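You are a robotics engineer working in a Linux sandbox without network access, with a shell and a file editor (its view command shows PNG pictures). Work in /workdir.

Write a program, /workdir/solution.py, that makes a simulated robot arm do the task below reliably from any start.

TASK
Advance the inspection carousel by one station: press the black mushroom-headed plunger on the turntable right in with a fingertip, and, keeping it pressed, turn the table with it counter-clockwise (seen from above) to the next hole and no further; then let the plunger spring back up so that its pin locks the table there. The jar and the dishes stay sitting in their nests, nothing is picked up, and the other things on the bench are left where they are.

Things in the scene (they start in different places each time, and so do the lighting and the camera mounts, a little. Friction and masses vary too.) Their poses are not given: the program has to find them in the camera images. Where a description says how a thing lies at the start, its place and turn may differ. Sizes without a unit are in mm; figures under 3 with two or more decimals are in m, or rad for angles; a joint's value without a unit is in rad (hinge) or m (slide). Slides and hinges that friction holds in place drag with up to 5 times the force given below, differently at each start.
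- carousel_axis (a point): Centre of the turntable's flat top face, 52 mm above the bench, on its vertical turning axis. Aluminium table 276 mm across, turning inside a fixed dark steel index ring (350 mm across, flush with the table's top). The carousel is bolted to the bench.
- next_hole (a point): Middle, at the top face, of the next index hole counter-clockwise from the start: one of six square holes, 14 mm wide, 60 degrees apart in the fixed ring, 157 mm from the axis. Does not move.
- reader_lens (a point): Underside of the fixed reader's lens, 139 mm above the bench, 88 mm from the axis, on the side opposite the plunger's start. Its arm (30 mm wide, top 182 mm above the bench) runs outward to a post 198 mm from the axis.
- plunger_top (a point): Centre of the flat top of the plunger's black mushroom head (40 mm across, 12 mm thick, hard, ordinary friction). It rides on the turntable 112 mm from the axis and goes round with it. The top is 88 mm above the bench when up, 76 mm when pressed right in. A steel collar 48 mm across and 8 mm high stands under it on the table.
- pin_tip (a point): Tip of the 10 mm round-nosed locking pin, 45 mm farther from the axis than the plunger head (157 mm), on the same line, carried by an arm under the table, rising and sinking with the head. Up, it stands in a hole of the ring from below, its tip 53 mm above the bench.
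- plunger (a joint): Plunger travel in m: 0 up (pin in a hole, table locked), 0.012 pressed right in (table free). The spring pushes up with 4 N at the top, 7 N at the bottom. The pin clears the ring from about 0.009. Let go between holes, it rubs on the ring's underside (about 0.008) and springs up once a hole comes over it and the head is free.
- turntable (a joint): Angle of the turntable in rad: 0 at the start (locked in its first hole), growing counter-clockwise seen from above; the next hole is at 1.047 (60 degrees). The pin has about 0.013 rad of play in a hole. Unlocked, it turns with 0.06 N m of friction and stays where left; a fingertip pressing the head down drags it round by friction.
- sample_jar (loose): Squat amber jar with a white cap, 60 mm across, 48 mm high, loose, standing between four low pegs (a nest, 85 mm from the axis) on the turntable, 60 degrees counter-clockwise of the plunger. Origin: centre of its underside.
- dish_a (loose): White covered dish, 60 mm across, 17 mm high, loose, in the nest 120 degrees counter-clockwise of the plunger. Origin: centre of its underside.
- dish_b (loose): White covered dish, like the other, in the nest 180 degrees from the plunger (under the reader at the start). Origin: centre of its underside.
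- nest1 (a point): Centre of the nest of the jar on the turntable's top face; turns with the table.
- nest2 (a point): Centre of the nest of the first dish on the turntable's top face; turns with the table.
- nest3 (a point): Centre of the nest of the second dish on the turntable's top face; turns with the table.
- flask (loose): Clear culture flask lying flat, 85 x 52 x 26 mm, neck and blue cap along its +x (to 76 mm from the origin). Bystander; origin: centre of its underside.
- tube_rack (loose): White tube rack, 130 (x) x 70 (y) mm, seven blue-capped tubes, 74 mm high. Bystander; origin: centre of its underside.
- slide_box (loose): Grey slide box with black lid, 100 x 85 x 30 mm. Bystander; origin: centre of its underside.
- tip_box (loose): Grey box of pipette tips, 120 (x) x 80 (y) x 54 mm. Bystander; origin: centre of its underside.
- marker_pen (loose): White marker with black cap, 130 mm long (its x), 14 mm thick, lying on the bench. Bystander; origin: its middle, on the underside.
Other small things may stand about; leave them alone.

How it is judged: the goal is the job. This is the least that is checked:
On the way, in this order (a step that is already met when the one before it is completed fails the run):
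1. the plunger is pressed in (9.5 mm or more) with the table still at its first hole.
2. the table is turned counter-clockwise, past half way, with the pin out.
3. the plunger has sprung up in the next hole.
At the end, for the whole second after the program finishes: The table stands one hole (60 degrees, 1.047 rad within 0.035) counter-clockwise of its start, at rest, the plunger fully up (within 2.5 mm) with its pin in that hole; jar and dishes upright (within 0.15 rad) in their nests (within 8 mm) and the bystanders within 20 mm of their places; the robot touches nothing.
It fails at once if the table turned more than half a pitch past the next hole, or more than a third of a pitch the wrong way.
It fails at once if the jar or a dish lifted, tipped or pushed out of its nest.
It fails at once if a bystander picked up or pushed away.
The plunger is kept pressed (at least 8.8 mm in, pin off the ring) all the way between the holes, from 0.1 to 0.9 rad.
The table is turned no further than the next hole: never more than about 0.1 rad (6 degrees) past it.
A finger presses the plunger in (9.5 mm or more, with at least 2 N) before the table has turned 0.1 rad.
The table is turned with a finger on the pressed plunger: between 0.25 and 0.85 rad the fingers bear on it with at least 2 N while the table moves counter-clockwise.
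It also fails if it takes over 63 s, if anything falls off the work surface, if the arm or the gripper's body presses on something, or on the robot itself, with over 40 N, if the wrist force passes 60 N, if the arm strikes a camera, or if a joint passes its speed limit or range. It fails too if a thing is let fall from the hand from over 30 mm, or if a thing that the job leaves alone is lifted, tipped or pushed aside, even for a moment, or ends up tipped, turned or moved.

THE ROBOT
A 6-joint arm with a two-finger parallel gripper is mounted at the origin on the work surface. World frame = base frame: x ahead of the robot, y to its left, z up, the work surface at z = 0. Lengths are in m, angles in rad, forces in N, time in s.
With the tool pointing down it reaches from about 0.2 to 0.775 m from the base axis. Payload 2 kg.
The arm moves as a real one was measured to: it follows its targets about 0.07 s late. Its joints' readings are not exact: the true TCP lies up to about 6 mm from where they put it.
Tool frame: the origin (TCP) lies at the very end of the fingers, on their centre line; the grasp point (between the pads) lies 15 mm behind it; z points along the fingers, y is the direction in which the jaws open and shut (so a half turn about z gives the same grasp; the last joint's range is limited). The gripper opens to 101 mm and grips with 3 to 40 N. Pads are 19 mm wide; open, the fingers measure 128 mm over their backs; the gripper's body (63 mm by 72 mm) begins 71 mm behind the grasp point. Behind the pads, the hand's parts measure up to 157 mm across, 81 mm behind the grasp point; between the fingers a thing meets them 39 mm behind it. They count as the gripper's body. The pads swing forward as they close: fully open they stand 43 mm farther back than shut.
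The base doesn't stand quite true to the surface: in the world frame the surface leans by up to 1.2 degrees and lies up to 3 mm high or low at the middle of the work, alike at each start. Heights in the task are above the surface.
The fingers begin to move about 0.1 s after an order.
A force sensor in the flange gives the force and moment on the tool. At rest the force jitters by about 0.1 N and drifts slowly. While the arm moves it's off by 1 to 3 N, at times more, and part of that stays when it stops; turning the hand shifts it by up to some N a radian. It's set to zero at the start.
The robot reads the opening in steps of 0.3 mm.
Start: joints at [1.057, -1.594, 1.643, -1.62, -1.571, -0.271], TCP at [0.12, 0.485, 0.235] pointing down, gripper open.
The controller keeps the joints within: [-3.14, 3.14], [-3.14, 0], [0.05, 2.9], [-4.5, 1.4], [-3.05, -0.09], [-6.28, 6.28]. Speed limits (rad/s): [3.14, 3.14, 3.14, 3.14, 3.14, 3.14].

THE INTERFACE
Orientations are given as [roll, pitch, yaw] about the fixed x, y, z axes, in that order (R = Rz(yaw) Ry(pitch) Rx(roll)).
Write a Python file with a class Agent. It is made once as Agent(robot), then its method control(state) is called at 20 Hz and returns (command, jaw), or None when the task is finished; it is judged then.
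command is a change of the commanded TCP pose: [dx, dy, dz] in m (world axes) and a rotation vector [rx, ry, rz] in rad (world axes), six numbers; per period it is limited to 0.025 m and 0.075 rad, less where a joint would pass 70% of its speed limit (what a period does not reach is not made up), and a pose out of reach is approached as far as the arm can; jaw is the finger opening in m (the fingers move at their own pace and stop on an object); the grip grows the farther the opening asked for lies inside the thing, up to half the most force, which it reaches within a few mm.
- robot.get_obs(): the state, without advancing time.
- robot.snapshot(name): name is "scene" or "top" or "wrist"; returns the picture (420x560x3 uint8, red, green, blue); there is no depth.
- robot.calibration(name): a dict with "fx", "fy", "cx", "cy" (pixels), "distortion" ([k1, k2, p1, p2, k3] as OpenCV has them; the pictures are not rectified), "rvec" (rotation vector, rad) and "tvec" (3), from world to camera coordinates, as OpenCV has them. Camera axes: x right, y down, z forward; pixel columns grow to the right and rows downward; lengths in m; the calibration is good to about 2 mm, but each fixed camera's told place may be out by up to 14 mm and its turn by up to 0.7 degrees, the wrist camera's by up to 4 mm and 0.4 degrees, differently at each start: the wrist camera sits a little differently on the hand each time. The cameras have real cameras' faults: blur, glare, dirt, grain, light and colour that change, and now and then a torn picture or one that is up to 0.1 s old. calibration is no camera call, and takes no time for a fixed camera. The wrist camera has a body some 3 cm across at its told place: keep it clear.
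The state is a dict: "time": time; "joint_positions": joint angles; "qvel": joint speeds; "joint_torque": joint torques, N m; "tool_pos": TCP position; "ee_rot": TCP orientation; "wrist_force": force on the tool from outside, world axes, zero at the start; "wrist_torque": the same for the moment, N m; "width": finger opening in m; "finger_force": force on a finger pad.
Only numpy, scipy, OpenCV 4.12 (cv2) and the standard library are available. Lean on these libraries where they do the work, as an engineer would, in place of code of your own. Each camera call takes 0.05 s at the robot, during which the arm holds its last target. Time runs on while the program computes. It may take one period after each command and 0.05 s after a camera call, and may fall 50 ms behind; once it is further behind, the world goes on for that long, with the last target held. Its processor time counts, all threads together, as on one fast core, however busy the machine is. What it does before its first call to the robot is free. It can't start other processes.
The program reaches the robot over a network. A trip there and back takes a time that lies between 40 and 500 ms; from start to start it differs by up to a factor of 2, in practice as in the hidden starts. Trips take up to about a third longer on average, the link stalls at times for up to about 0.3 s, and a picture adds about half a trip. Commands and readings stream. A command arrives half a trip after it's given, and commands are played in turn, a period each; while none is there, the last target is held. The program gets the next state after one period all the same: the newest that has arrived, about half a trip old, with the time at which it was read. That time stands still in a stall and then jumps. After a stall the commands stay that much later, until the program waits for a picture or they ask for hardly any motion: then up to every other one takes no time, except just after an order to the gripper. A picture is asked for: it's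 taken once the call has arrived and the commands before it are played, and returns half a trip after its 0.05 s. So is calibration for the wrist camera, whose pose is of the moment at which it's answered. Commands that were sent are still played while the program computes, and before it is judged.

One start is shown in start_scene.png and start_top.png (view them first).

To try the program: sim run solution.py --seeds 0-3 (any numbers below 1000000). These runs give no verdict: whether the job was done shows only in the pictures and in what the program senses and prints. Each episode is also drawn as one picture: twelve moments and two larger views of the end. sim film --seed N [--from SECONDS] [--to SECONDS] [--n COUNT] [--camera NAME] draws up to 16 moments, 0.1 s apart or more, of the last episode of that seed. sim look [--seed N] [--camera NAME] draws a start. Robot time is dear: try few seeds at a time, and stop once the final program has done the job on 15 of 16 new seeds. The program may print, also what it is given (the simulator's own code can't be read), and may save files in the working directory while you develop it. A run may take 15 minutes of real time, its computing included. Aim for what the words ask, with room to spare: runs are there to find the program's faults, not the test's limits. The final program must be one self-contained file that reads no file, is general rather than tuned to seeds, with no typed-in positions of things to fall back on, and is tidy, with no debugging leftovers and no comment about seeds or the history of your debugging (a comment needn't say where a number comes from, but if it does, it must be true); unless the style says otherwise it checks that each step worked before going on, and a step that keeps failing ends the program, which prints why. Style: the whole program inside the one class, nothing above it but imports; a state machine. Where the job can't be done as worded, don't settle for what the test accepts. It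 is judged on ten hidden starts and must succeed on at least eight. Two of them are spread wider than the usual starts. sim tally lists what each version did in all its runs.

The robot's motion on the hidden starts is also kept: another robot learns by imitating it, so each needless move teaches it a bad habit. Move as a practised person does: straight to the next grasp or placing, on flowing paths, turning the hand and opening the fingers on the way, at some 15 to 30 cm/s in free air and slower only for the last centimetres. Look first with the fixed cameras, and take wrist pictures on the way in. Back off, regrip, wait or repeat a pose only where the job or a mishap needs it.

View /workdir/start_scene.png

View /workdir/start_top.png

```bash
cd /workdir; ls -la; sim --help; sim run --help; sim look --help; sim film --help; python3 -V; nproc
```

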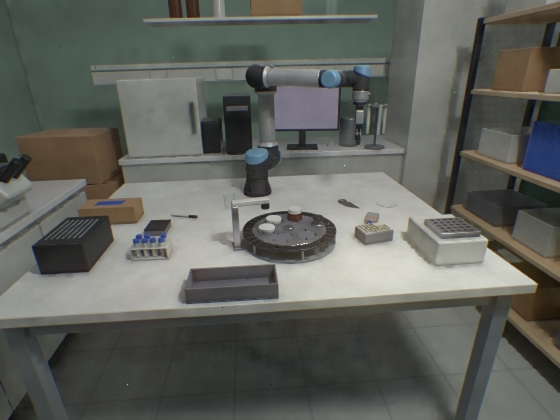

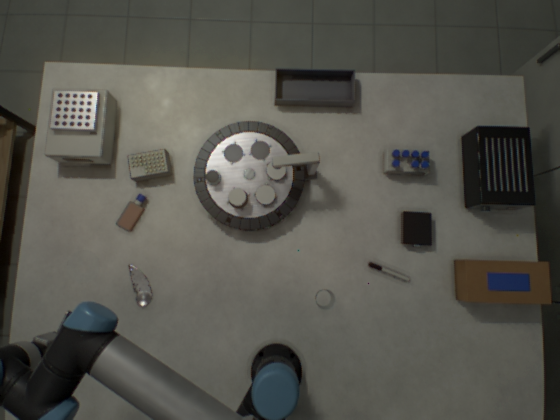

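```text
total 508
drwxr-xr-x  3 agent agent   4096 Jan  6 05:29 .
drwxr-xr-x 23 root  root    4096 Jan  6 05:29 ..
drwxr-xr-x  2 agent agent   4096 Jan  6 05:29 pics
-rw-r--r--  1 agent agent 276587 Jan  1  1970 start_scene.png
-rw-r--r--  1 agent agent 227742 Jan  1  1970 start_top.png
usage: sim [-h] {run,look,film,tally} ...

positional arguments:
  {run,look,film,tally}

options:
  -h, --help            show this help message and exit
usage: sim run [-h] [--seeds SEEDS] [--film] program

positional arguments:
  program

options:
  -h, --help     show this help message and exit
  --seeds SEEDS
  --film
usage: sim look [-h] [--seed SEED] [--camera CAMERA]

options:
  -h, --help       show this help message and exit
  --seed SEED
  --camera CAMERA
usage: sim film [-h] [--seed SEED] [--from START] [--to STOP] [--n N]
                [--camera CAMERA]

options:
  -h, --help       show this help message and exit
  --seed SEED
  --from START
  --to STOP
  --n N
  --camera CAMERA
Python 3.13.15
4
```

```bash
cd /workdir; for s in 1 2 3 4 5 6 7 8; do sim look --seed $s --camera top; done; sim look --seed 1 --camera wrist; sim look --seed 1 --camera scene; ls pics; python3 -c "import cv2,scipy,matplotlib"
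```

```text
picture: /workdir/pics/look_1.png
picture: /workdir/pics/look_2.png
picture: /workdir/pics/look_3.png
picture: /workdir/pics/look_4.png
picture: /workdir/pics/look_5.png
picture: /workdir/pics/look_6.png
picture: /workdir/pics/look_7.png
picture: /workdir/pics/look_8.png
picture: /workdir/pics/look_9.png
picture: /workdir/pics/look_10.png
look_1.png
look_10.png
look_2.png
look_3.png
look_4.png
look_5.png
look_6.png
look_7.png
look_8.png
look_9.png
Traceback (most recent call last):
  File "<string>", line 1, in <module>
    import cv2,scipy,matplotlib
ModuleNotFoundError: No module named 'matplotlib'
```

```bash
cd /workdir; python3 -c "
import cv2,numpy as np
I=[cv2.imread(f'pics/look_{i}.png') for i in range(1,11)]
print([i.shape for i in I])
cv2.imwrite('m.png',np.vstack([np.hstack(I[k:k+3]) for k in (0,3,6)]))
"
```

View /workdir/m.png

```text
[(420, 560, 3), (420, 560, 3), (420, 560, 3), (420, 560, 3), (420, 560, 3), (420, 560, 3), (420, 560, 3), (420, 560, 3), (420, 560, 3), (420, 560, 3)]
```

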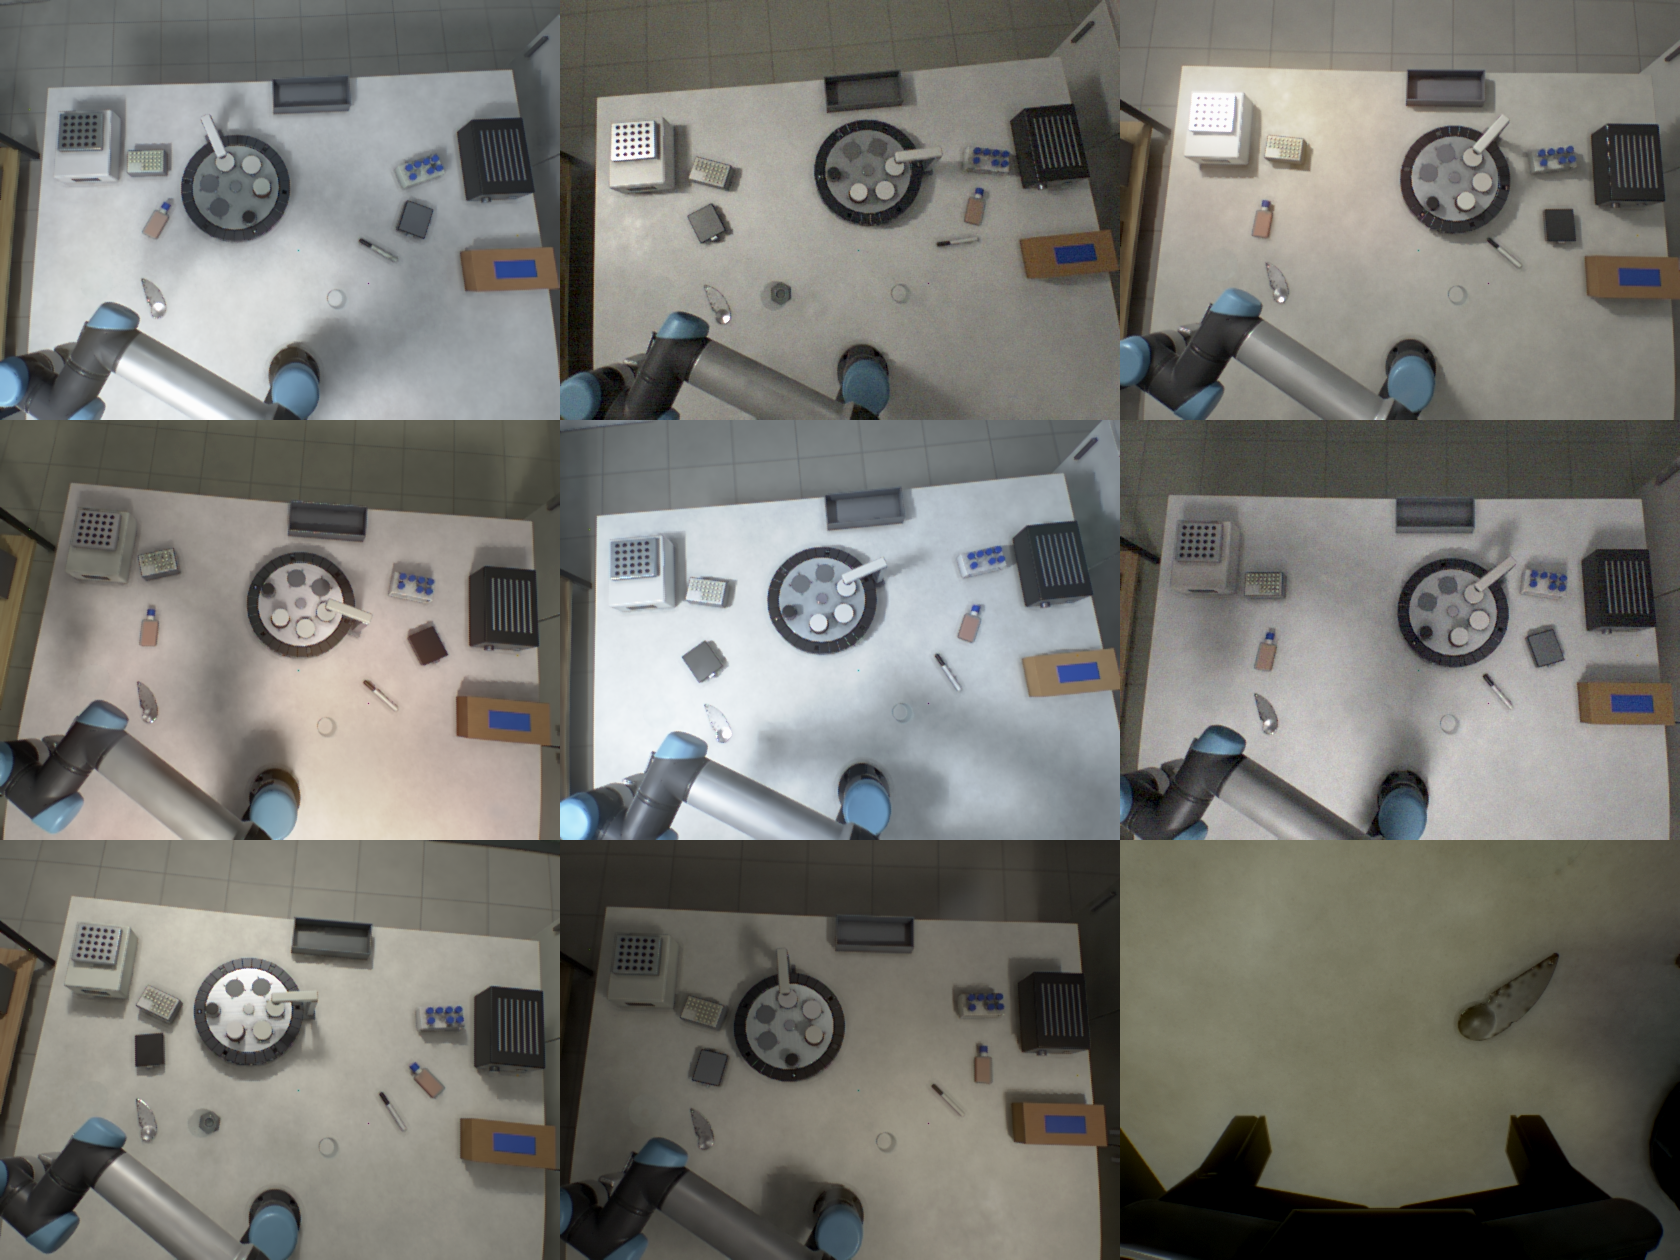

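```bash
cd /workdir; mkdir -p d; cat > probe.py <<'E'
import numpy as np, cv2, pickle, time, os
class Agent:
    def __init__(s, robot):
        s.r=robot; s.n=0; s.D={}
        print(robot.get_obs())
        for c in ('top','scene','wrist'):
            t=robot.get_obs()['time']
            im=robot.snapshot(c); t1=robot.get_obs()['time']; k=robot.calibration(c); t2=robot.get_obs()['time']
            print(c,t,t1,t2,k); s.D[c]=(im,k)
        s.D['obs']=robot.get_obs()
    def control(s, st):
        s.n+=1
        if s.n%2==0: print(s.n, st['time'], st['width'], st['tool_pos'], st['wrist_force'],st['finger_force'])
        if s.n==40:
            s.D['closed']=(s.r.snapshot('wrist'), s.r.calibration('wrist'))
            pickle.dump(s.D,open('d/probe%d.pkl'%len(os.listdir('d')),'wb'))
            return None
        return [0.005 if s.n<20 else 0,0,0,0,0,0],0.0
E
sim run probe.py --seeds 1; ls d
```

```text
seed 1: ran (4.84 s)
  peaks (forces smoothed over 0.04 s; joint_speed as a share of its limit): {'wrist_N': 1.12, 'joint_speed': 0.06}
  printed:
    {'time': 0.0, 'joint_positions': array([ 1.056708, -1.5939  ,  1.6434  , -1.620312, -1.5708  , -0.271296]), 'qvel': array([-0.00055571,  0.00031891, -0.00172229,  0.00018357,  0.00238217,
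            0.0014943 ]), 'joint_torque': array([ 3.32939821e-01, -2.20136468e+01, -2.24895643e+01, -2.38770574e+00,
            1.01735556e-02,  3.97551398e-03]), 'tool_pos': array([0.12019685, 0.48533485, 0.23499507]), 'ee_rot': array([ 3.14158491e+00, -1.41156018e-05,  1.32800400e+00]), 'wrist_force': array([0., 0., 0.]), 'wrist_torque': array([0.01124229, 0.00749443, 0.00423622]), 'finger_force': 0.0, 'width': 0.100804}
    top 0.0 0.2083 0.2083 {'fx': 414.66249999999997, 'fy': 414.66249999999997, 'cx': 275.825, 'cy': 189.20000000000002, 'distortion': array([ 0.16, -0.22,  0.  ,  0.  ,  0.  ]), 'rvec': array([ 2.05107207, -2.13810041,  0.20596921]), 'tvec': array([0.07184387, 0.53612292, 1.25524587])}
    scene 0.2083 0.5333 0.5333 {'fx': 344.45250000000004, 'fy': 343.56, 'cx': 272.12375, 'cy': 211.46875, 'distortion': array([-0.05142,  0.05377, -0.00019,  0.00067, -0.01749]), 'rvec': array([ 1.51823501,  1.42582666, -0.92948724]), 'tvec': array([-0.08961432, -0.12079562,  1.81816868])}
    wrist 0.5333 0.8333 1.0167 {'fx': 379.24833333333333, 'fy': 380.24000000000007, 'cx': 279.5, 'cy': 209.5, 'distortion': array([-0.04536,  0.055  ,  0.     ,  0.     ,  0.     ]), 'rvec': array([-2.68410591,  0.32843097,  0.07263799]), 'tvec': array([-0.00298659,  0.36628276,  0.62317343])}
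    2 1.075 0.100804 [0.12020017 0.48532897 0.23499495] [0.04995667 0.16694604 0.04110606] 0.0
    4 1.175 0.100804 [0.12020414 0.48532424 0.23499845] [-0.09952319  0.2345669   0.01322438] 0.0
    6 1.2583 0.100804 [0.12219193 0.48534719 0.23506573] [-0.26112786  0.69353716  0.04231207] 0.0
    8 1.35 0.096976 [0.12989098 0.48536184 0.23506207] [-0.50962423 -0.11048289  0.31825052] 0.0
    10 1.4667 0.086768 [0.1415679  0.48535745 0.23500021] [ 0.00163861  0.74024766 -0.70168085] 0.0
    12 1.5583 0.075284 [0.15076369 0.48535476 0.23498556] [-0.07513473  0.8265858   0.23193363] 0.0
    14 1.675 0.05742 [0.16183288 0.48533575 0.23498624] [-0.91607141  0.59501087 -0.24203482] 0.0
    16 1.775 0.039875 [0.17105096 0.48534754 0.2349939 ] [-1.13917595  0.61439086 -0.54617449] 0.0
    18 1.8333 0.032219 [0.17664154 0.48534116 0.23500733] [-0.96561429  0.33103122  0.52190437] 0.0
    20 1.975 0.014355 [0.19077757 0.48534307 0.23498915] [-0.16976244  1.05137005  0.28651358] 0.0
    22 2.0667 0.002552 [0.19995968 0.48535018 0.23500579] [-0.59821375  0.03593329 -0.71372261] 0.0
    24 2.175 0.0 [0.21078123 0.48534595 0.23499688] [ 0.17951668  1.17196727 -0.80582204] 0.0
    26 2.275 -0.0 [0.21523716 0.48528361 0.23489331] [0.65943349 0.75427071 0.08570954] 0.0
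    28 2.375 -0.0 [0.21527687 0.48531264 0.2349502 ] [ 0.04226206  0.91973977 -0.09294399] 0.0
    30 2.4583 -0.0 [0.21522746 0.48531987 0.23497069] [-0.12987137  0.96978541 -0.14505326] 0.0
    32 2.575 -0.0 [0.21520656 0.48532331 0.23498652] [-0.05484309  0.96956825 -0.12199084] 0.0
    34 2.675 -0.0 [0.21519113 0.48533709 0.23500448] [ 0.04116194  0.9539144  -0.23690594] 0.0
    36 2.7667 -0.0 [0.21521219 0.48532395 0.23498772] [-0.09300544  0.95649445 -0.14002328] 0.0
    38 2.8667 -0.0 [0.21520973 0.4853273  0.23498625] [-0.20237514  1.16302166 -0.1247403 ] 0.0
    40 2.9667 -0.0 [0.2152006  0.48532572 0.23498182] [-0.09801452  1.02254755 -0.16517825] 0.0
seed 1 drawn, picture: /workdir/pics/film_1_1.png
1 run
probe0.pkl
```

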